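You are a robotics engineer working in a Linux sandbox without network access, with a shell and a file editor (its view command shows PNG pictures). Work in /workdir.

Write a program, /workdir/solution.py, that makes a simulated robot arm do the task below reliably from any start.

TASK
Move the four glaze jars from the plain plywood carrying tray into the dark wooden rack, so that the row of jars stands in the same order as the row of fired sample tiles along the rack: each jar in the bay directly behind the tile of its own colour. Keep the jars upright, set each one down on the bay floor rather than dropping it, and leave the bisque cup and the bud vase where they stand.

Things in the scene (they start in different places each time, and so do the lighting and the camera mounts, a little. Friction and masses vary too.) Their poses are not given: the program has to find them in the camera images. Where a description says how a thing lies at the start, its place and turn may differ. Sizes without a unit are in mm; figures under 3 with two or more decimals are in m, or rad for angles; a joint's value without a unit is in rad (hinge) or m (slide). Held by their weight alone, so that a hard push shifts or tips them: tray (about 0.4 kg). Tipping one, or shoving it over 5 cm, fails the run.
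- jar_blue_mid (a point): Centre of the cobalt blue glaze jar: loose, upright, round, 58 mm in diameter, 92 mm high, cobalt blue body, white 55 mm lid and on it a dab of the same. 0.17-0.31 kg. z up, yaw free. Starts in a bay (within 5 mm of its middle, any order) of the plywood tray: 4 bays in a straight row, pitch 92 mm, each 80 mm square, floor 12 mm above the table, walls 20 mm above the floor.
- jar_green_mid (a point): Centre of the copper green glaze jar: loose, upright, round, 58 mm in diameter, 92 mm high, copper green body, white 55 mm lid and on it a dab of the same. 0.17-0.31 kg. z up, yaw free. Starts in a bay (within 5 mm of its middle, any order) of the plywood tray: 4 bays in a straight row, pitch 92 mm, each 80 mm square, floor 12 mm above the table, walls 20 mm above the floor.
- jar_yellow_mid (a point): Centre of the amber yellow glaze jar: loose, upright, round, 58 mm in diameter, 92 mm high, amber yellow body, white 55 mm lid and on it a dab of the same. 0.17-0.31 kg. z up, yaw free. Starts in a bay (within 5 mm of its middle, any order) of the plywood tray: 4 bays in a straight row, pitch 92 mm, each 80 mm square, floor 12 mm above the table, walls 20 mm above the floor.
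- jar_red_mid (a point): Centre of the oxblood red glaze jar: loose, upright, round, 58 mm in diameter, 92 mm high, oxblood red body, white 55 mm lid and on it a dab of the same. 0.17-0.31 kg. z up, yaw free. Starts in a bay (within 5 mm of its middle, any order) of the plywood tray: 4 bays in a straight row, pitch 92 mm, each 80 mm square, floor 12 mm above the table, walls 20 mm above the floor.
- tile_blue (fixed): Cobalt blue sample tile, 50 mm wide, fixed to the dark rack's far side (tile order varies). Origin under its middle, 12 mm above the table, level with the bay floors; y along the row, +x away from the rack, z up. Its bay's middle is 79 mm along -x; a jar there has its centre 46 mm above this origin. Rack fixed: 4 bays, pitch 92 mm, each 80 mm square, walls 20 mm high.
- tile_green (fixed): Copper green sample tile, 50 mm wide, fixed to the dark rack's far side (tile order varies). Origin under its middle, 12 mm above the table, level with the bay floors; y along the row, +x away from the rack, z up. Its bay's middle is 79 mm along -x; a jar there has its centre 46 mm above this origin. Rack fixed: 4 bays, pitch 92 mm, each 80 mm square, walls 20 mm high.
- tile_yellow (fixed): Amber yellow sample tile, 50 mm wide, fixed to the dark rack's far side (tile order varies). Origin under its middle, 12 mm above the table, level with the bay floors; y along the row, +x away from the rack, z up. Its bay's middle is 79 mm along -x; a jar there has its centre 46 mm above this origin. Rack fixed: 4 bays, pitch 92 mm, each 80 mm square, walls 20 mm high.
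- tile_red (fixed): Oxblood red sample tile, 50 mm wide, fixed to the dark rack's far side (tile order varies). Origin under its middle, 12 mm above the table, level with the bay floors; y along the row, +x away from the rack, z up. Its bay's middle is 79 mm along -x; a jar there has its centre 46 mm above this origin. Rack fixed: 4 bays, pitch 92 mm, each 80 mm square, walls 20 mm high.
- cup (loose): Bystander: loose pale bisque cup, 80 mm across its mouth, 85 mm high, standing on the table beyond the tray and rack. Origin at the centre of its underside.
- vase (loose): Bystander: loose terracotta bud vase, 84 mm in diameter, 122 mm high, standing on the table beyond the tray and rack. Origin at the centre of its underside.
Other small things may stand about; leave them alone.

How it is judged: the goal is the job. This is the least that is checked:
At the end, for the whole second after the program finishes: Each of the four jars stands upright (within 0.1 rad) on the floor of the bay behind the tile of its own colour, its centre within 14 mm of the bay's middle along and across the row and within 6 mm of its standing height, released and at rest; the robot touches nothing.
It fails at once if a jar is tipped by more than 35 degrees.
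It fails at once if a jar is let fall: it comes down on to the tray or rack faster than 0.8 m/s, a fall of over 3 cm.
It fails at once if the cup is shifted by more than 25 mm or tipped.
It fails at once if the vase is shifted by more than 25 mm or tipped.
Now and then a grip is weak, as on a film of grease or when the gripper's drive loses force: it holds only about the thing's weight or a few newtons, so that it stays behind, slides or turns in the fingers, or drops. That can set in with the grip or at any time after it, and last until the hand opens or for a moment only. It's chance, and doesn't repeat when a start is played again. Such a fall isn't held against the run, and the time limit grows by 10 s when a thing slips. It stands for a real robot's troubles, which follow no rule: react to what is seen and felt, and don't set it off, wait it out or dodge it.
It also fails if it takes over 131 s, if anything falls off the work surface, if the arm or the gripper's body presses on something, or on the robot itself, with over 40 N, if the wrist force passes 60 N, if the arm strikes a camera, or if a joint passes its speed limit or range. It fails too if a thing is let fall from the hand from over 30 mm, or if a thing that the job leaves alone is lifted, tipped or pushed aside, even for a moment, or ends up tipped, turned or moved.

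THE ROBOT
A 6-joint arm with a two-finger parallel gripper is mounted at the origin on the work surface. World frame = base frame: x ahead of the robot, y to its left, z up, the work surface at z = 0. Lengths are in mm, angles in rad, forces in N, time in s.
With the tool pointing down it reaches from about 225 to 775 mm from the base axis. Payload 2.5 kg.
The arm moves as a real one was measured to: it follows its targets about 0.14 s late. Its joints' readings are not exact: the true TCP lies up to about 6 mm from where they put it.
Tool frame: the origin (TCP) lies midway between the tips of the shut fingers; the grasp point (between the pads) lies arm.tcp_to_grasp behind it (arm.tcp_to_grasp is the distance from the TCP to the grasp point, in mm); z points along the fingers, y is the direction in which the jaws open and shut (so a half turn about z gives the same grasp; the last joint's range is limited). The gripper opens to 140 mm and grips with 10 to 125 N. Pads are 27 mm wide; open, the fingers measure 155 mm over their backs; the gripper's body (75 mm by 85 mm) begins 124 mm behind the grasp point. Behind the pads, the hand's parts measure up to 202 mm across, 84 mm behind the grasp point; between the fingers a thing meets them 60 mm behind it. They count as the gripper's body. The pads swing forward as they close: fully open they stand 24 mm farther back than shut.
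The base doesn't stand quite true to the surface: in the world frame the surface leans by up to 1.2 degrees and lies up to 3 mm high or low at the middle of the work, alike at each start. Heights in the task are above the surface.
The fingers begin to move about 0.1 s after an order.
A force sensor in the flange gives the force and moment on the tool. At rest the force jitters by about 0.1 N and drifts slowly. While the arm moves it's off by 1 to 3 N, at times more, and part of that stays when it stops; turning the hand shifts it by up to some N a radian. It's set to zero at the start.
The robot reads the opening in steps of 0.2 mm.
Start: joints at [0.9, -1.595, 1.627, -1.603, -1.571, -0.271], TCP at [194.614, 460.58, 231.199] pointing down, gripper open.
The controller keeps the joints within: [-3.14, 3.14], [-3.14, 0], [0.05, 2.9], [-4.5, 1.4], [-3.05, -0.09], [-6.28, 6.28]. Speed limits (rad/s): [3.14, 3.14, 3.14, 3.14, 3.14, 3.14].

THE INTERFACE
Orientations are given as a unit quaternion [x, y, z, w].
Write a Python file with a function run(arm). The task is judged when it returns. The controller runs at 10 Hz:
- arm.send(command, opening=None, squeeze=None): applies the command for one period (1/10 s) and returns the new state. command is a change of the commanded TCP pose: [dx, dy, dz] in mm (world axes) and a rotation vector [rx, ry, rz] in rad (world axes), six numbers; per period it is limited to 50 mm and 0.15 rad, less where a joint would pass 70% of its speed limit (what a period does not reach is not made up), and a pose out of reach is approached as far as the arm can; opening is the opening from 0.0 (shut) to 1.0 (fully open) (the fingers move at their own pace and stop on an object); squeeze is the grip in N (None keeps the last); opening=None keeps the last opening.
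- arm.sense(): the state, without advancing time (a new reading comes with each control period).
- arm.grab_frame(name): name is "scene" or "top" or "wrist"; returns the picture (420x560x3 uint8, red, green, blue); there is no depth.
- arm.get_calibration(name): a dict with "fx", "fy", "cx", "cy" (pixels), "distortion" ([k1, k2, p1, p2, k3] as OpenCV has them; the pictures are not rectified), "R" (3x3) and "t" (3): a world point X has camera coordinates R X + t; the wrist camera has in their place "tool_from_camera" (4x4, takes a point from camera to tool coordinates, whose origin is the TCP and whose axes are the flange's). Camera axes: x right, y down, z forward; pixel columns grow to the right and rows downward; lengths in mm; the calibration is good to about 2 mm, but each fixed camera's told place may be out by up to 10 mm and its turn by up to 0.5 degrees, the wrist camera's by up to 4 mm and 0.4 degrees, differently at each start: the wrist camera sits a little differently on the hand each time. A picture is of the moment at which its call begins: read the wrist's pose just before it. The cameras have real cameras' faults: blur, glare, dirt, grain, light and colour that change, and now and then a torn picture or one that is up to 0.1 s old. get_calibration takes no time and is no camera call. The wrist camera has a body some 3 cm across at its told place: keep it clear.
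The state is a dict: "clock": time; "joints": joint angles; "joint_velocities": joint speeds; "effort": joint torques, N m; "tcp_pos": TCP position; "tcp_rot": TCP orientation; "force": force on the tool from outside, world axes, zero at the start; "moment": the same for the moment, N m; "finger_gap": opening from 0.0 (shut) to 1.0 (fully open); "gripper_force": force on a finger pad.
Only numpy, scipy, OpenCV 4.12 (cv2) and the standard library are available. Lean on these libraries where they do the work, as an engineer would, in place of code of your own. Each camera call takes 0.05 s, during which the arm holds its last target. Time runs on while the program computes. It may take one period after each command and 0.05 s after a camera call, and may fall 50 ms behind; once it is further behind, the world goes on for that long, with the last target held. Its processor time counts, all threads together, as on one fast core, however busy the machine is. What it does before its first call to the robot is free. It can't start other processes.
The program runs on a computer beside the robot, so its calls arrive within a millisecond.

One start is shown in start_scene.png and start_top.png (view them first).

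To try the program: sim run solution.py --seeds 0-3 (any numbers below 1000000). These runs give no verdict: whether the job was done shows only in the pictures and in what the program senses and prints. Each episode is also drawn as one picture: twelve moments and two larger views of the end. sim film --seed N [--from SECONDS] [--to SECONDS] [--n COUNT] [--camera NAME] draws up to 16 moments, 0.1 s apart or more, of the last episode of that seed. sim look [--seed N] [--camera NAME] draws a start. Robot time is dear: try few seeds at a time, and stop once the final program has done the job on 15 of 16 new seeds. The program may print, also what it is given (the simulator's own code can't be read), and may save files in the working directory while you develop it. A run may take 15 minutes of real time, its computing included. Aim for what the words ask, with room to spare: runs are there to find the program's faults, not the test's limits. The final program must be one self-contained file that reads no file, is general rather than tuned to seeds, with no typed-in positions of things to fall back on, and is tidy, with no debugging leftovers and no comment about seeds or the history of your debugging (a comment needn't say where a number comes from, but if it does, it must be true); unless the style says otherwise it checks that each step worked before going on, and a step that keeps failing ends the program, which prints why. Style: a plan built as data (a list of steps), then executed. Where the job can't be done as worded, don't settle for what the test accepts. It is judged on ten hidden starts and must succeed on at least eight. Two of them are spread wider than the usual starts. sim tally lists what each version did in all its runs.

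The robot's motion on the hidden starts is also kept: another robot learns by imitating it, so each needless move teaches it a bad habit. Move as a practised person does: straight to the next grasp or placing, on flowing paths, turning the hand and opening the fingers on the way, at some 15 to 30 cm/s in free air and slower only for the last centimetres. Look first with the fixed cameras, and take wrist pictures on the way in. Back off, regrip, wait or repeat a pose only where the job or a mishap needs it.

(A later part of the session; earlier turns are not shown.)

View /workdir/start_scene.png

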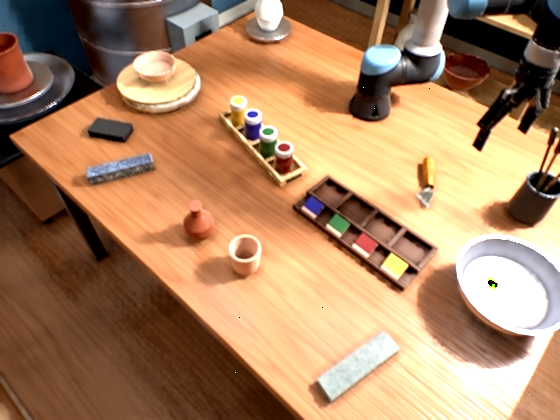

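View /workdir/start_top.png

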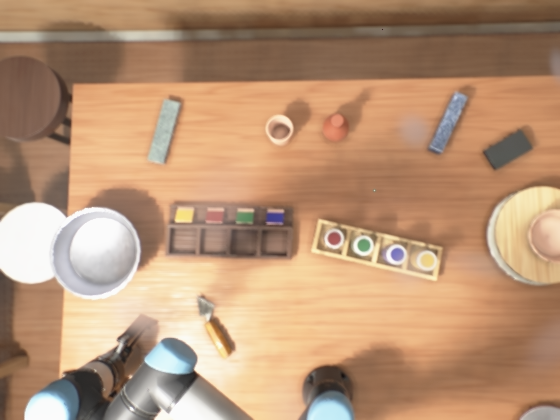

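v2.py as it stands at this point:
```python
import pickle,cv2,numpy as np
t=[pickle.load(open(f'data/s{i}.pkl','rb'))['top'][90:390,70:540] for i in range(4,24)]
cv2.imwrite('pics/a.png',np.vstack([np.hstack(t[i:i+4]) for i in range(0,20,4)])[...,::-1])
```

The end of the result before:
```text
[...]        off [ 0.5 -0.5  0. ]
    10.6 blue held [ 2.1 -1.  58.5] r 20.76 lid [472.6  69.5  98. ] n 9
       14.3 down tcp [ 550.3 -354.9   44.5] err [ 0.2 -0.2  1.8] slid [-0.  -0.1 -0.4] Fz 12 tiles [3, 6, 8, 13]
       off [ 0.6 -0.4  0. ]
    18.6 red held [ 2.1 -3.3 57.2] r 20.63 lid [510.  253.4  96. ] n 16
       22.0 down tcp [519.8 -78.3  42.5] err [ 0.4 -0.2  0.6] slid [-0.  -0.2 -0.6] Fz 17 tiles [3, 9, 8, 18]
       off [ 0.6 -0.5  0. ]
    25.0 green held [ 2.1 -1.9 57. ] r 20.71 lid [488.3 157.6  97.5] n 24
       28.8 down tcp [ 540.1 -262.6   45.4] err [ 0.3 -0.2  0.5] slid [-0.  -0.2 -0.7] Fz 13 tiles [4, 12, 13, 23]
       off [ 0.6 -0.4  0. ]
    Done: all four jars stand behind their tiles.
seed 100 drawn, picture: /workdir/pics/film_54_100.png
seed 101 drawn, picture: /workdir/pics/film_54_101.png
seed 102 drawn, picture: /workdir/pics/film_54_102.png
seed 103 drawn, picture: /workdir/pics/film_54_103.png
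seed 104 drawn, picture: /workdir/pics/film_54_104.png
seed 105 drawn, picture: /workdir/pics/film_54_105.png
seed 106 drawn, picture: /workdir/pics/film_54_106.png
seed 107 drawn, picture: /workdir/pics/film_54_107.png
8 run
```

```bash
cd /workdir; sed -n 1,75p solution.py; echo ...; sed -n '/^class Layout/,$p' solution.py; awk 'length>110' solution.py; python3 -m pyflakes solution.py
```

```text
"""Move four glaze jars from the tray into the rack, each behind the tile of its colour.

The fixed cameras give a rough layout, from which a plan (a list of steps) is made.
Wrist pictures taken on the way refine the layout and show how a jar sits in the hand.
Jars are gripped from above, jaws across the row, and set down by feel.
Units: mm, rad, N, s.
"""
import itertools
from collections import Counter, deque, namedtuple

import cv2
import numpy as np
from scipy.ndimage import uniform_filter1d
from scipy.optimize import least_squares, linear_sum_assignment
from scipy.spatial.transform import Rotation

cv2.setNumThreads(1)

# The things.
GLAZES = {"blue": (40, 40, 150), "green": (50, 125, 65),
          "yellow": (215, 175, 60), "red": (150, 40, 45)}
COLOURS = tuple(GLAZES)
RACK_RGB, CLAY_RGB = (70, 48, 40), (215, 185, 165)
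SLOTS = (np.arange(4) - 1.5) * 92.0     # places of the bays along a row
TABLE_LEAN = np.array([-0.007, -0.011])  # measured slope of the table under the base, along x and y
FLOOR = 12.0                            # bay floors above the table
WALL = 20.0                             # bay walls above the floors
JAR_HEIGHT, JAR_WIDTH = 92.0, 58.0
LID_RADIUS, DAB_RADIUS = 27.5, 20.6
FACE_HALF = (19.5, 25.0)                # a tile's glazed face: down its slope, along the row
FACE_FOOT = 10.0                        # unglazed strip below the face
FACE_TILT = 0.45
FACE_FROM_BAY = np.array([75.0, 0.0, 19.5])

# The hand and its motion.
PERIOD = 0.1
MAX_STEP, MAX_TURN = 48.0, 0.14         # per period
UP = np.array([0.0, 0.0, 1.0])
TOOL_DOWN = np.array([[0.0, 1, 0], [1, 0, 0], [0, 0, -1]])   # at yaw 0 the jaws open along x
FULL_GAP, OPEN_GAP = 140.0, 96.0
SQUEEZE = 15.0
GRASP_DEPTH = 38.0                      # grasp point below the top of the lid
CRUISE, CLIMB, CREEP = 265.0, 200.0, 10.0
TURN_RATE = 1.0
BLEND = 0.5                             # time over which corners, starts and stops are rounded
PATH_STEP = 0.005
RISE_EMPTY, RISE_OVER_WALLS, RISE_OVER_JARS = 90.0, 85.0, 125.0
OVERRUN = 8.0                           # how far below its expected height a floor is felt for
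TOUCH_FORCE, BUMP_FORCE = 3.5, 10.0
SLIP = 6.0                              # a lid that moves this far in the hand has slipped
BAY_PLAY = 12.0                         # farthest that a jar inside a bay is from its middle
MAX_FAILURES = 4

# The part of the table that the fixed cameras search.
CELL = 4.0
MAP_MIDDLE, MAP_REACH = np.array([500.0, 0.0, 0.0]), (350, 640)
ROW_YAWS = np.radians(np.arange(-48, 49, 3.0))

Step = namedtuple("Step", "action colour")
Dab = namedtuple("Dab", "middle radius")
Sighting = namedtuple("Sighting", "point weight picture")


class Mishap(Exception):
    """A step did not work, and may be tried again."""


class Stuck(Exception):
    """The job cannot go on."""


def turn(yaw):
    c, s = np.cos(yaw), np.sin(yaw)
    return np.array([[c, -s, 0], [s, c, 0], [0, 0, 1]])

...
class Layout:
    """Where jars and bays are: a fit to the wrist sightings, anchored by the fixed cameras."""

    def __init__(self, views):
        rows, order = agree_on_row(views, find_lids, "jars")
        lids = np.mean([row for _, row in rows], axis=0)
        self.grasp_yaw = dict.fromkeys(COLOURS, row_yaw(lids))
        lids = lids[[order.index(colour) for colour in COLOURS]]

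        rows, order = agree_on_row(views, find_tiles, "tiles")
        for (view, row), (slot, colour) in itertools.product(rows, enumerate(order)):
            face = measure_tile(view, row[slot], row_yaw(row), colour, reach=12)
            if face is not None:
                row[slot] = face
        faces = np.mean([row for _, row in rows], axis=0)
        self.slot_of = [order.index(colour) for colour in COLOURS]

        self.rough_lids = lids
        self.rough_rack = np.r_[faces.mean(0)[:2], row_yaw(faces)]
        self.sightings = {key: [] for key in itertools.product(("lid", "tile"), COLOURS)}
        self.velocities = []    # of the hand, for each picture that gave sightings
        self.heights = {}       # of tile faces, as implied by where jars touched down
        self.placed = {}        # lids of the jars that stand in their bays
        # Unknowns, in units of their expected size: shift of the whole layout (3), lean of
        # the table (2), shift (3) and turn (1) of the rack, shift of each lid (4 x 3).
        self.sizes = np.r_[10, 10, 4, 0.008, 0.004, 6, 6, 1, 0.012, np.tile([4, 4, 1], 4)]
        self.unknowns = np.zeros(len(self.sizes))
        self.points = self.landmarks(self.unknowns)

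    def landmarks(self, unknowns):
        """The middles of the four lids and then of the four tile faces."""
        shift, lean, rack_shift, rack_turn, lid_shifts = np.split(unknowns * self.sizes, [3, 5, 8, 9])
        middle = np.r_[self.rough_rack[:2], FLOOR + FACE_FROM_BAY[2]] + rack_shift
        points = shift + np.vstack([self.rough_lids + lid_shifts.reshape(4, 3),
                                    row_points(middle, self.rough_rack[2] + rack_turn[0])[self.slot_of]])
        points[:, 2] += (points - MAP_MIDDLE)[:, :2] @ (TABLE_LEAN + lean)
        return points

    @property
    def rack_yaw(self):
        return self.rough_rack[2] + self.unknowns[8] * self.sizes[8]

    @property
    def rack_seen(self):
        return sum(len(self.sightings["tile", colour]) for colour in COLOURS) >= 2

    def confirmed(self, colour, since):
        """Whether a picture, from this one on, has shown the jar where the layout has it."""
        return any(picture >= since and flat_distance(point, self.lid(colour)) < 9
                   for point, _, picture in self.sightings["lid", colour])

    def lid(self, colour):
        return self.placed.get(colour, self.points[COLOURS.index(colour)])

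    def tile(self, colour):
        return self.points[4 + COLOURS.index(colour)]

    def lid_in_bay(self, colour):
        return self.tile(colour) - turn(self.rack_yaw) @ FACE_FROM_BAY + JAR_HEIGHT * UP

    def in_bay(self, colour, lid):
        return abs(turn(-self.rack_yaw) @ (lid - self.lid_in_bay(colour))).max() < BAY_PLAY

    def other_lids(self, colour):
        return [self.lid(other) for other in COLOURS if other != colour]

    def observe(self, view, velocity, held=None):
        """Refine the layout with the tiles and waiting jars that a wrist picture shows."""
        seen = []
        for colour in COLOURS:
            face = measure_tile(view, self.tile(colour), self.rack_yaw, colour)
            if face is not None:
                seen.append((("tile", colour), face, 0.0))
            if colour != held and colour not in self.placed:
                dab = measure_lid(view, self.lid(colour), colour)
                if dab:
                    seen.append((("lid", colour), ranged(view, dab), 0.5))
        for key, point, trust_in_range in seen:
            distance = np.linalg.norm(point - view.eye)
            along = np.outer(point - view.eye, point - view.eye) / distance ** 2
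            weight = (np.eye(3) - along + along * trust_in_range * 180 / distance) * (260 / distance) ** 2
            self.sightings[key].append(Sighting(point, weight, len(self.velocities)))
        if seen:
            self.velocities.append(velocity)
            self.refit()

    def note_touch(self, colour, lid_height):
        """Refine the layout with the height at which a jar came to stand in its bay."""
        self.heights[4 + COLOURS.index(colour)] = lid_height - JAR_HEIGHT + FACE_FROM_BAY[2]
        self.refit()

    def relocate(self, colour, lid):
        """Start afresh on a jar that has been moved, and choose how the jaws should meet it."""
        i = COLOURS.index(colour)
        self.placed.pop(colour, None)
        moved = lid - self.lid(colour)
        own = slice(9 + 3 * i, 12 + 3 * i)
        self.rough_lids[i] += moved + self.unknowns[own] * self.sizes[own]
        self.unknowns[own] = 0
        self.points = self.landmarks(self.unknowns)
        self.sightings["lid", colour].clear()
        if flat_distance(moved, 0) > 2 * BAY_PLAY:
            self.sizes[own] = 15, 15, 6

            def room(yaw):
                fingers = lid + np.outer([-1, 1], turn(yaw)[:, 0]) * OPEN_GAP / 2
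                return min(65, *(flat_distance(fingers, other).min() for other in self.other_lids(colour)))

            yaws = self.grasp_yaw[colour] + np.radians([0, 30, -30, 60, -60, -90])
            self.grasp_yaw[colour] = max(yaws, key=room)

    def refit(self):
        """Reweighted least squares, in which a picture may turn out old and a sighting false."""
        count, pictures = len(self.unknowns), len(self.velocities)
        base = self.landmarks(np.zeros(count))
        slopes = np.zeros((*base.shape, count + pictures))
        slopes[..., :count] = np.stack([self.landmarks(unit) - base for unit in np.eye(count)], -1)
        rows, misses = [], []
        for i, group in enumerate(self.sightings.values()):
            for point, weight, picture in group:
                slope = slopes[i].copy()
                slope[:, count + picture] = self.velocities[picture]
                rows.append(weight @ slope)
                misses.append(weight @ (point - base[i]))
        for i, height in self.heights.items():
            rows.append(np.diag(2 * UP) @ slopes[i])
            misses.append(2 * UP * (height - base[i, 2]))
        rows, misses = np.array(rows), np.array(misses)

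        trust, ages = np.ones((len(rows), 1)), np.full(pictures, 0.02)
        for tolerance in (12, 8, 5, 3, 2, 2, 2, 2):
            system = (rows * trust[..., None]).reshape(-1, count + pictures)
            prior = np.diag(np.r_[np.ones(count), 1 / (0.004 ** 2 + ages ** 2)])
            fit = np.linalg.solve(system.T @ system + prior, system.T @ (misses * trust).ravel())
            errors = np.linalg.norm(rows @ fit - misses, axis=1, keepdims=True)
            trust, ages = 1 / np.hypot(1, errors / tolerance), np.clip(fit[count:], 0, PERIOD)
        self.unknowns = fit[:count]
        self.points = self.landmarks(self.unknowns)


# ---------------------------------------------------------------- moving

def at_height(pose, z):
    return np.r_[pose[:2], z, pose[3]]


def pose_for(lid, yaw, offset):
    """The pose that puts a lid at this offset from the TCP (given for yaw 0)."""
    return np.r_[lid - turn(yaw) @ offset, yaw]


def flowing_path(corners, speeds):
    """Poses, PATH_STEP apart in time, along a polyline with rounded corners and gentle ends."""
    corners = np.array(corners)
    durations = np.linalg.norm(np.diff(corners[:, :3], axis=0), axis=1) / speeds
    times = np.r_[0, np.cumsum(np.maximum(durations, abs(np.diff(corners[:, 3])) / TURN_RATE))]
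    clock = np.arange(-BLEND / 2, times[-1] + BLEND / 2, PATH_STEP)
    poses = np.transpose([np.interp(clock, times, column) for column in corners.T])
    return uniform_filter1d(poses, round(BLEND / PATH_STEP), axis=0, mode="nearest")


def passes_over(start, end, lids):
    """How many of the lids lie in the way of a jar carried straight from start to end."""
    line = np.linspace(start, end, 40)
    return sum(flat_distance(line, lid).min() < JAR_WIDTH + 20 for lid in lids)


class Hand:
    """The downward-pointing gripper. A pose is (x, y, z, yaw) of the TCP."""

    def __init__(self, arm):
        self.arm = arm
        self.state = arm.sense()
        heading = Rotation.from_quat(self.state["tcp_rot"]).as_matrix() @ TOOL_DOWN.T
        self.target = np.r_[self.state["tcp_pos"], np.arctan2(heading[1, 0], heading[0, 0])]
        self.opening = OPEN_GAP
        self.velocity = np.zeros(3)
        self.forces = deque([self.state["force"]], maxlen=9)

    @property
    def position(self):
        return self.state["tcp_pos"]

    @property
    def gap(self):
        return self.state["finger_gap"] * FULL_GAP

    @property
    def empty(self):
        return self.gap < JAR_WIDTH - 12

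    @property
    def firm(self):
        return self.state["gripper_force"] > SQUEEZE / 2

    @property
    def push(self):
        """The force on the tool beyond its recent level."""
        return self.forces[-1] - np.median(self.forces, axis=0)

    def step(self, pose=None):
        """Spend one period going to a pose, or holding the last one."""
        change = np.zeros(4) if pose is None else pose - self.target
        change /= max(1, np.linalg.norm(change[:3]) / MAX_STEP, abs(change[3]) / MAX_TURN)
        before = self.state
        self.state = self.arm.send([*change[:3], 0, 0, change[3]], self.opening / FULL_GAP, SQUEEZE)
        self.target = self.target + change
        self.velocity = (self.position - before["tcp_pos"]) / (self.state["clock"] - before["clock"])
        self.forces.append(self.state["force"])

    def halt(self):
        """Take back what the arm has not yet followed."""
        self.step(np.r_[self.position, self.target[3]])

    def follow(self, corners, speeds, aim=lambda: np.zeros(4)):
        """Move through the corners, yielding each period. The path bends as `aim()` changes."""
        poses = flowing_path([self.target, *corners], speeds)
        planned, bend = aim(), np.zeros(4)
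        index, behind = 0, 0.0
        for tick in itertools.count():
            # Time spent on a picture is made up over the next periods, to keep the pace even.
            behind = min(behind + self.arm.sense()["clock"] - self.state["clock"], PERIOD / 2)
            extra = min(behind, PERIOD / 4)
            behind -= extra
            index = min(index + round((PERIOD + extra) / PATH_STEP), len(poses) - 1)
            wanted = aim() - planned
            bend += np.clip(0.6 * (wanted - bend), -8, 8)
            bend[2] = max(bend[2], wanted[2] - 2)   # height is gained at once, as when a jar sags
            self.step(poses[index] + bend)
            yield tick
            if index == len(poses) - 1:
                return

    def move(self, corners, speeds):
        for _ in self.follow(corners, speeds):
            pass

    def rise_to(self, height):
        if self.target[2] < height:
            self.move([at_height(self.target, height)], [CLIMB])

    def close(self):
        """Shut the fingers until they stop; true if they then press on something as wide as a jar."""
        self.opening = 0.0
        for _ in range(20):
            before = self.gap
            self.step()
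            if self.empty or (self.gap < JAR_WIDTH + 8 and abs(before - self.gap) < 0.5):
                return self.firm and not self.empty
        return False

    def open(self):
        """Open the fingers until they are clear of a jar."""
        self.opening = OPEN_GAP
        for _ in range(20):
            if self.gap > JAR_WIDTH + 14:
                return
            self.step()
        raise Mishap("the fingers do not open")


# ---------------------------------------------------------------- the job

class Job:
    """The actions that the steps of a plan name. Each checks its result or raises a Mishap."""

    def __init__(self, arm, layout):
        self.arm, self.layout, self.hand = arm, layout, Hand(arm)
        self.grip = (GRASP_DEPTH + arm.tcp_to_grasp) * UP   # wanted offset of a lid from the TCP
        self.held = self.grip.copy()                        # that offset as seen at the grasp
        self.dab_radius = DAB_RADIUS                        # the dab's apparent size at the grasp
        self.slid = np.zeros(3)                             # how far the lid has moved since

    @property
    def hang(self):
        """Offset of the held jar's lid from the TCP, allowing for any sag."""
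        return self.held + self.slid * UP

    def look(self, held=None):
        """Take a wrist picture, for the layout and to see whether a held jar has slid."""
        view, state = wrist_view(self.arm)
        self.layout.observe(view, self.hand.velocity, held)
        if not held:
            return
        heading = Rotation.from_quat(state["tcp_rot"]).as_matrix() @ TOOL_DOWN.T
        gripped = state["tcp_pos"] + heading @ self.held
        for sag in (0, 25, 50):
            dab = measure_lid(view, gripped + (self.slid[2] - sag) * UP, held, reach=15)
            if dab:
                self.slid = heading.T @ (ranged(view, dab, self.dab_radius) - gripped)
                return

    def see_lid(self, colour, guess):
        """A wrist picture from the resting hand, and the lid's dab in it (None if not seen)."""
        for _ in range(3):
            view, _ = wrist_view(self.arm)
            dab = measure_lid(view, guess, colour)
            if dab:
                break
        return view, dab

    def reach(self, colour):
        """Bring the open fingers down around a jar, steering by wrist pictures."""
        hand, layout = self.hand, self.layout
        latest_picture = len(layout.velocities) - 1

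        def aim():
            return pose_for(layout.lid(colour), layout.grasp_yaw[colour], self.grip)

        goal = aim()
        top = goal[2] + RISE_EMPTY
        if flat_distance(hand.target, goal) < 15 and abs(hand.target[3] - goal[3]) < 0.1:
            top = hand.target[2]
        corners = [at_height(hand.target, max(top, hand.target[2])), at_height(goal, top), goal]
        for tick in hand.follow(corners, [CLIMB, CRUISE, CLIMB], aim):
            away = flat_distance(hand.position, goal[:3])
            if np.linalg.norm(hand.push) > BUMP_FORCE:
                hand.halt()
                hand.rise_to(goal[2] + RISE_EMPTY)
                raise Mishap("the fingers met something on the way to the jar")
            due = away < 450 and hand.position[2] > goal[2] + 35 and tick % (2 if away < 130 else 6) == 0
            entering = away < 60 and hand.target[2] < goal[2] + self.grip[2] + 10
            if due or (entering and not layout.confirmed(colour, latest_picture)):
                self.look()
            if entering and not layout.confirmed(colour, latest_picture):
                hand.halt()
                raise Mishap("the wrist camera does not show the jar where expected")

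    def grasp(self, colour):
        """Shut the fingers on the jar and note how it sits between them."""
        hand = self.hand
        if not hand.close():
            raise Mishap("the fingers have no firm hold of the jar")
        view, dab = self.see_lid(colour, self.layout.lid(colour))
        self.layout.observe(view, hand.velocity)
        lid, self.dab_radius = self.layout.lid(colour), DAB_RADIUS
        if dab:
            self.dab_radius = dab.radius * (view.eye - lid)[2] / (view.eye - dab.middle)[2]
            lid = ranged(view, dab, self.dab_radius)
        self.held = turn(-hand.target[3]) @ (lid - hand.position)
        self.slid = np.zeros(3)
        if flat_distance(self.held, 0) > 10:
            raise Mishap("the jar sits off the middle of the pads")
        self.grip[0] = self.held[0]     # the jaws centre the jar, which shows the camera's offset

    def carry(self, colour, aim, rise, doubt, wary=False):
        """Carry the jar to `aim()` and lower it, creeping from `doubt` above, until it lands.

        Returns "down" or "blocked". A wary carry also stops if the grip gives way at the
        outset ("slipped"), or above the bay if the jar might miss it ("blocked").
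        """
        hand, start, goal = self.hand, self.hand.target, aim()
        top = max(start[2], goal[2] + rise)
        corners = [at_height(start, top), at_height(goal, top),
                   at_height(goal, min(top, goal[2] + doubt)), at_height(goal, goal[2] - OVERRUN)]
        gap = hand.gap
        for tick in hand.follow(corners, [CLIMB, CRUISE, CLIMB, CREEP], aim):
            if hand.empty:
                hand.halt()
                raise Mishap("the jar slipped out of the fingers")
            gone, away = flat_distance([start[:3], aim()[:3]], hand.position)
            above = hand.position[2] - aim()[2] if away < 20 else np.inf
            if (above < 8 and hand.push[2] > TOUCH_FORCE) or np.linalg.norm(hand.push) > BUMP_FORCE:
                hand.halt()
                break
            due = above > 30 and tick > 1 and tick % (2 if min(gone, away) < 70 else 4) == 1
            if due or abs(hand.gap - gap) > 0.3 or not hand.firm:
                gap = hand.gap
                self.look(colour)
            slipped = gone < min(away, 50) and (np.linalg.norm(self.slid) > SLIP or not hand.firm)
            unsure = above < 55 and (flat_distance(self.slid, 0) > SLIP / 2 or not self.layout.rack_seen)
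            if wary and (slipped or unsure):
                hand.halt()
                return "slipped" if slipped else "blocked"
        if abs(hand.position[2] - aim()[2]) > 4:
            self.look(colour)
        return "down" if np.linalg.norm(hand.position - aim()[:3]) < 12 else "blocked"

    def set_down(self, colour, aim, rise, wary=False):
        """Carry the jar; if it is blocked, look from above and come down once more, slowly."""
        outcome = self.carry(colour, aim, rise, 5 if self.layout.heights else 6.5, wary)
        if outcome == "blocked":
            rise = 2 * WALL if flat_distance(self.hand.target, aim()) < 20 else RISE_OVER_JARS
            self.hand.rise_to(aim()[2] + rise)
            self.look(colour)
            outcome = self.carry(colour, aim, rise, WALL + 5)
        return outcome

    def place(self, colour):
        """Set the jar down in its bay or, failing that, back where it stood."""
        hand, layout = self.hand, self.layout
        source = hand.target

        def bay():
            return pose_for(layout.lid_in_bay(colour), layout.rack_yaw, self.hang)

        def back():
            return at_height(source, source[2] - self.slid[2])

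        # The high way clears other jars, and gives the wrist camera a first view of the rack.
        high = passes_over(source[:3], bay()[:3], layout.other_lids(colour)) or not layout.rack_seen
        outcome = self.set_down(colour, bay, RISE_OVER_JARS if high else RISE_OVER_WALLS, wary=True)
        if outcome != "down":
            if self.set_down(colour, back, 0 if outcome == "slipped" else RISE_OVER_JARS) != "down":
                raise Stuck(f"the {colour} jar can be set down neither in its bay nor where it stood")
            raise Mishap(f"{outcome}, so the jar was set back")
        layout.note_touch(colour, hand.position[2] + self.hang[2])

    def release(self, colour):
        """Open the fingers and see that the jar stays in the middle of its bay."""
        self.hand.open()
        wanted = self.layout.lid_in_bay(colour)
        _, dab = self.see_lid(colour, wanted)
        if dab and not self.layout.in_bay(colour, dab.middle):
            raise Mishap("the jar does not stand straight in its bay")
        self.layout.placed[colour] = dab.middle if dab else wanted

    def withdraw(self, _):
        """Lift the fingers clear of the jars."""
        self.hand.rise_to(max(lid[2] for lid in self.layout.placed.values()) + 35)

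    def recover(self, colour):
        """After a mishap, find the jar again. Returns the steps still to be taken for it."""
        hand, layout = self.hand, self.layout
        hand.open()
        lid = self.find_nearby(colour)
        if lid is None:
            hand.rise_to(FLOOR + JAR_HEIGHT + 100)
            hand.step()
            lid = self.find_nearby(colour)
        if lid is None:
            lid = self.find_anywhere(colour)
        elif layout.in_bay(colour, lid):
            layout.placed[colour] = lid
            return []
        layout.relocate(colour, lid)
        self.look()
        return transfer(colour)

    def find_nearby(self, colour):
        """The jar's lid, if the wrist camera shows it standing where it was or in its bay."""
        for guess in (self.layout.lid(colour), self.layout.lid_in_bay(colour)):
            _, dab = self.see_lid(colour, guess)
            if dab and abs(dab.radius - DAB_RADIUS) < 1.5:
                return dab.middle
        return None

    def find_anywhere(self, colour):
        views = [wrist_view(self.arm)[0], *fixed_views(self.arm)]
        for view in views:
            lid = find_stray_lid(view, colour, self.layout.other_lids(colour))
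            if lid is not None:
                return lid
        raise Mishap("no camera shows the jar standing upright")


def transfer(colour):
    return [Step(action, colour) for action in (Job.reach, Job.grasp, Job.place, Job.release)]


def make_plan(layout, start):
    """Pick and place each jar, in the order with the least travel and lifting over other jars."""
    def effort(order):
        lids, here, total = dict(in_tray), start, 0.0
        for colour in order:
            source, bay = lids.pop(colour), in_rack[colour]
            total += flat_distance(here, source) + 60 * passes_over(source, bay, lids.values())
            here = lids[colour] = bay
        return total

    in_tray = {colour: layout.lid(colour) for colour in COLOURS}
    in_rack = {colour: layout.lid_in_bay(colour) for colour in COLOURS}
    order = min(itertools.permutations(COLOURS), key=effort)
    return [step for colour in order for step in transfer(colour)] + [Step(Job.withdraw, None)]


def execute(plan, job):
    """Take the steps in turn; after a mishap, that jar's remaining steps are planned anew."""
    failures = Counter()
    while plan:
        step, *plan = plan
        try:
            plan = (step.action(job, step.colour) or []) + plan
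        except Mishap as mishap:
            failures[step] += 1
            report = f"{step.action.__name__} {step.colour}: {mishap}"
            if failures[step] >= MAX_FAILURES:
                raise Stuck(f"{report} (failed {MAX_FAILURES} times)") from mishap
            print(report)
            plan = [Step(Job.recover, step.colour)] + [s for s in plan if s.colour != step.colour]


def survey(arm):
    """The layout as the fixed cameras show it; poor pictures are taken again."""
    for _ in range(MAX_FAILURES):
        try:
            return Layout(fixed_views(arm))
        except Mishap as mishap:
            print(f"survey: {mishap}")
    raise Stuck("the jars and tiles could not be found")


def run(arm):
    try:
        layout = survey(arm)
        job = Job(arm, layout)
        execute(make_plan(layout, job.hand.position), job)
        print("Done: all four jars stand behind their tiles.")
    except Stuck as reason:
        print(f"Stopped: {reason}")
```

```bash
cd /workdir; sed -i 's/# measured slope of the table under the base, along x and y/# measured slope of the table along x and y of the base frame/' solution.py; sim run solution.py --seeds 108-115 | tee log2.txt
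python3 - <<'E'
import cv2,glob,numpy as np
t=[]
for s in range(100,116):
    im=cv2.imread(sorted(glob.glob(f'pics/film_*_{s}.png'))[-1])
    c=np.hstack([im[675:975,230:380],im[775:1075,720:1120]]);cv2.putText(c,str(s),(160,25),0,.8,(0,255,255),2);t.append(c)
t+=[t[0]*0]*2
cv2.imwrite('pics/a.png',np.vstack([np.hstack(t[i:i+3]) for i in range(0,18,3)]))
E
```

View /workdir/pics/a.png

```text
seed 108: ran (33.91 s, 0.26 s of it while the program computed)
  peaks (forces smoothed over 0.04 s; joint_speed as a share of its limit): {'wrist_N': 21.5, 'joint_speed': 0.31}
  printed:
    Done: all four jars stand behind their tiles.
seed 109: ran (39.46 s, 0.66 s of it while the program computed)
  peaks (forces smoothed over 0.04 s; joint_speed as a share of its limit): {'wrist_N': 34.33, 'joint_speed': 0.28}
  printed:
    place green: slipped, so the jar was set back
    place green: slipped, so the jar was set back
    Done: all four jars stand behind their tiles.
seed 110: ran (30.48 s, 0.23 s of it while the program computed)
  peaks (forces smoothed over 0.04 s; joint_speed as a share of its limit): {'wrist_N': 26.7, 'joint_speed': 0.33}
  printed:
    place blue: slipped, so the jar was set back
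    Done: all four jars stand behind their tiles.
seed 111: ran (33.39 s, 0.29 s of it while the program computed)
  peaks (forces smoothed over 0.04 s; joint_speed as a share of its limit): {'wrist_N': 18.19, 'joint_speed': 0.29}
  printed:
    Done: all four jars stand behind their tiles.
seed 112: stopped at 26.36 s: the force at the wrist passed 60 N (26.36 s, 0.17 s of it while the program computed)
  peaks (forces smoothed over 0.04 s; joint_speed as a share of its limit): {'wrist_N': 63.35, 'joint_speed': 0.21}
seed 113: ran (31.17 s, 0.12 s of it while the program computed)
  peaks (forces smoothed over 0.04 s; joint_speed as a share of its limit): {'wrist_N': 11.06, 'joint_speed': 0.36}
  printed:
    Done: all four jars stand behind their tiles.
seed 114: ran (32.41 s, 0.31 s of it while the program computed)
  peaks (forces smoothed over 0.04 s; joint_speed as a share of its limit): {'wrist_N': 20.83, 'joint_speed': 0.27}
  printed:
    Done: all four jars stand behind their tiles.
seed 115: ran (37.09 s, 0.29 s of it while the program computed)
  peaks (forces smoothed over 0.04 s; joint_speed as a share of its limit): {'wrist_N': 25.78, 'joint_speed': 0.32}
  printed:
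    place red: slipped, so the jar was set back
    Done: all four jars stand behind their tiles.
seed 108 drawn, picture: /workdir/pics/film_62_108.png
seed 109 drawn, picture: /workdir/pics/film_62_109.png
seed 110 drawn, picture: /workdir/pics/film_62_110.png
seed 111 drawn, picture: /workdir/pics/film_62_111.png
seed 112 drawn, picture: /workdir/pics/film_62_112.png
seed 113 drawn, picture: /workdir/pics/film_62_113.png
seed 114 drawn, picture: /workdir/pics/film_62_114.png
seed 115 drawn, picture: /workdir/pics/film_62_115.png
8 run
```

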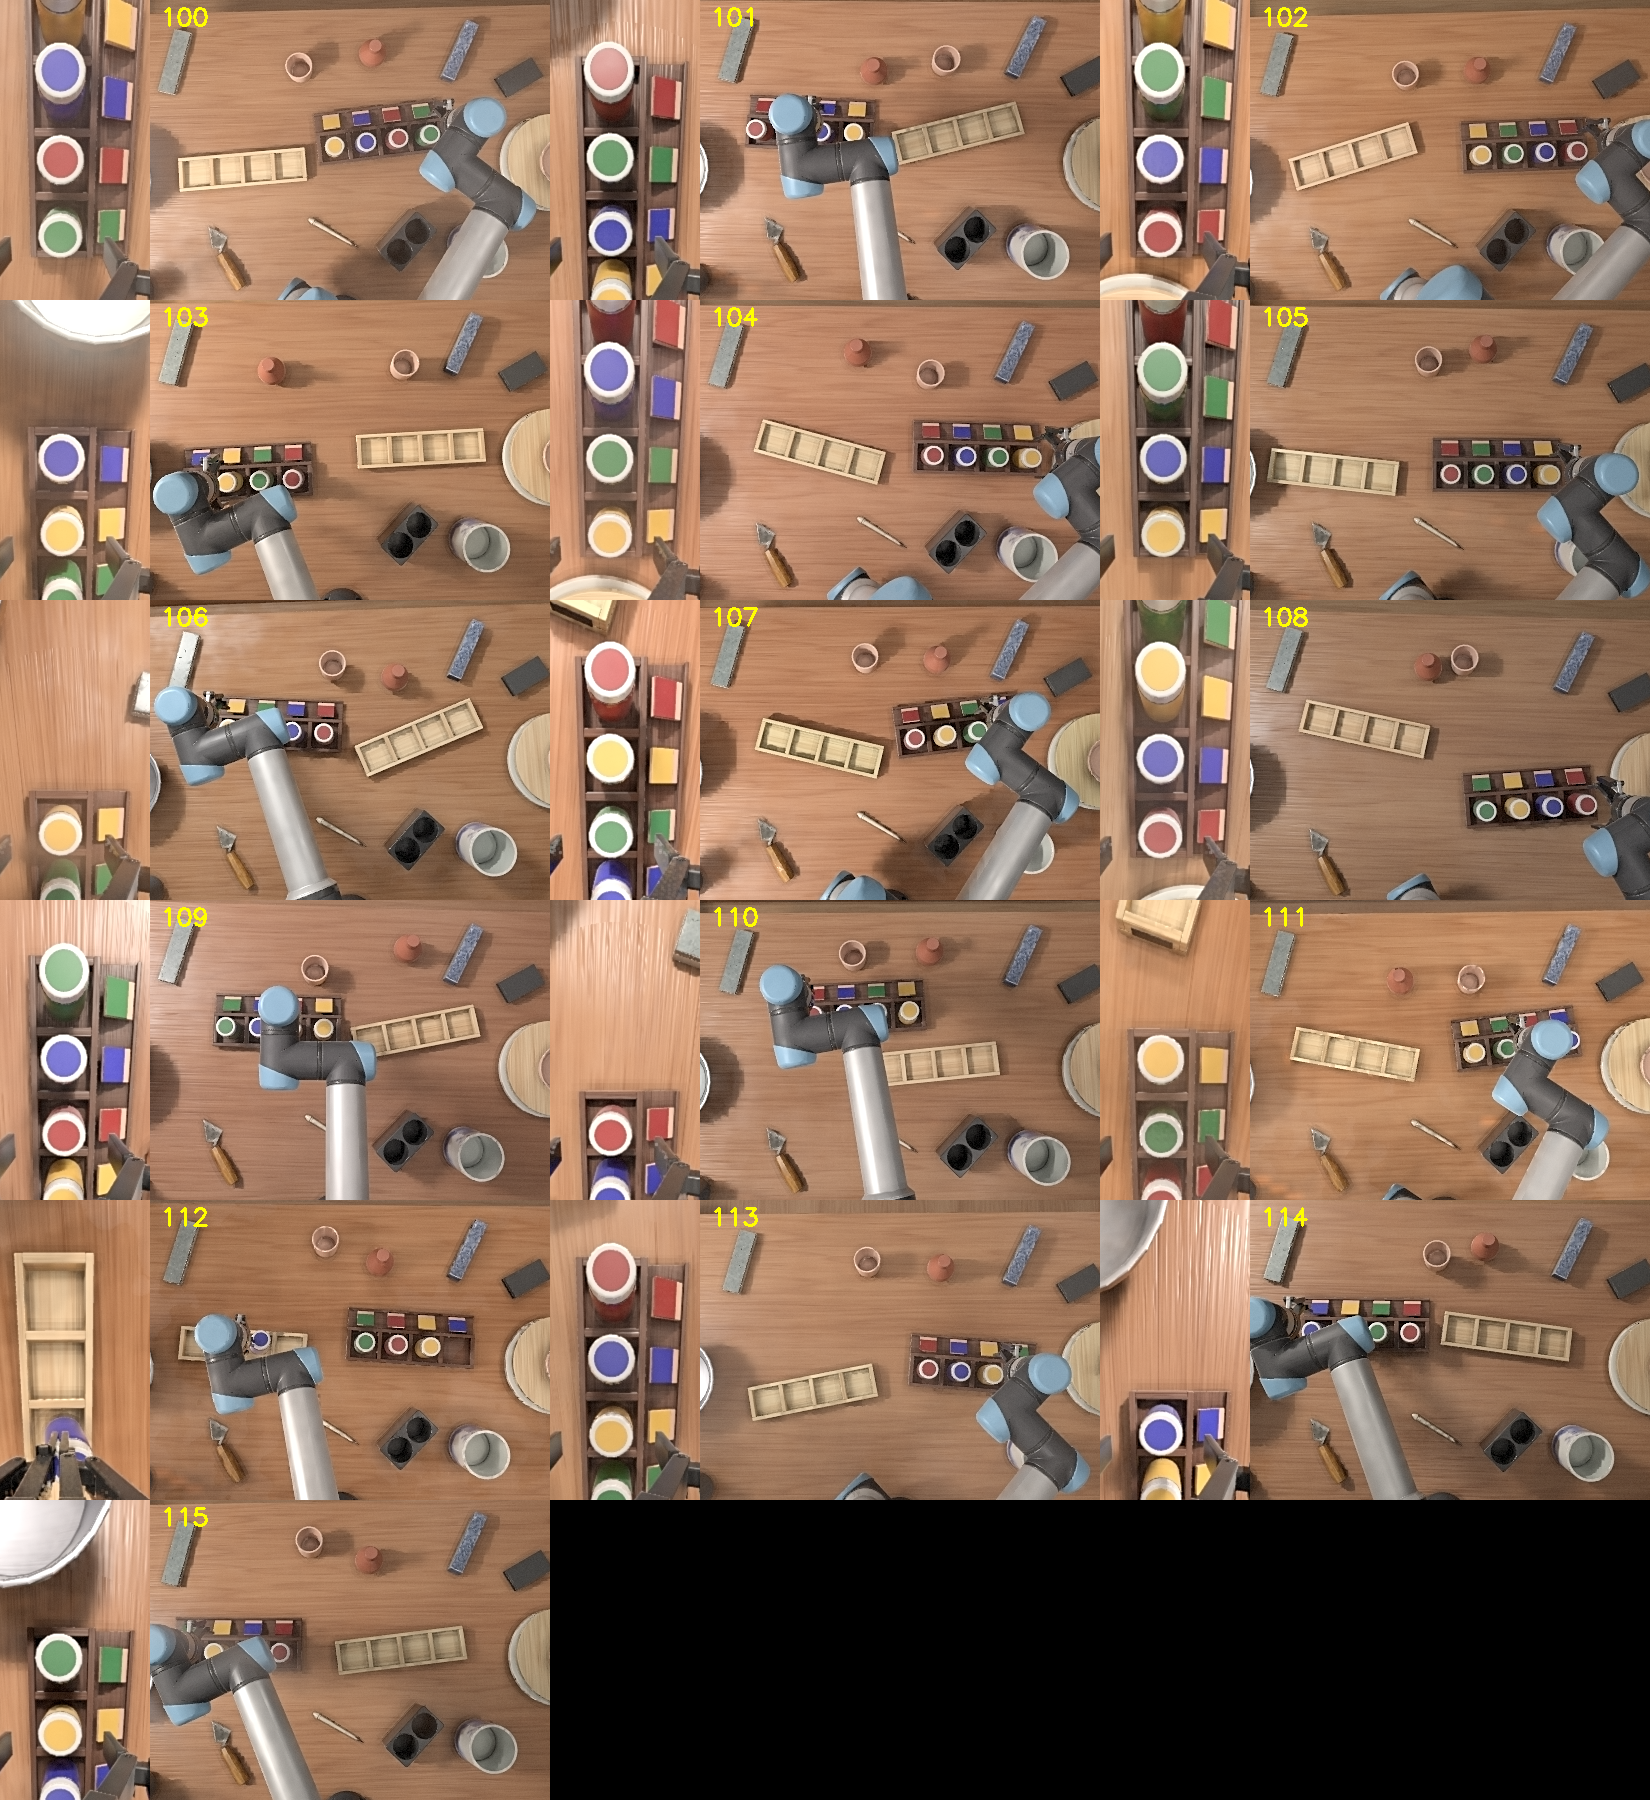

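```bash
cd /workdir; sim film --seed 112 --from 25.25 --to 26.36 --n 12 --camera wrist; cp $(ls -t pics/part*112.png|head -1) pics/b.png; sim film --seed 112 --from 25.25 --to 26.36 --n 12 --camera scene;  cp $(ls -t pics/part*112.png|head -1) pics/c.png
```

View /workdir/pics/b.png

View /workdir/pics/c.png

View /workdir/pics/film_62_109.png

```text
picture: /workdir/pics/part_1_112.png
picture: /workdir/pics/part_2_112.png
```

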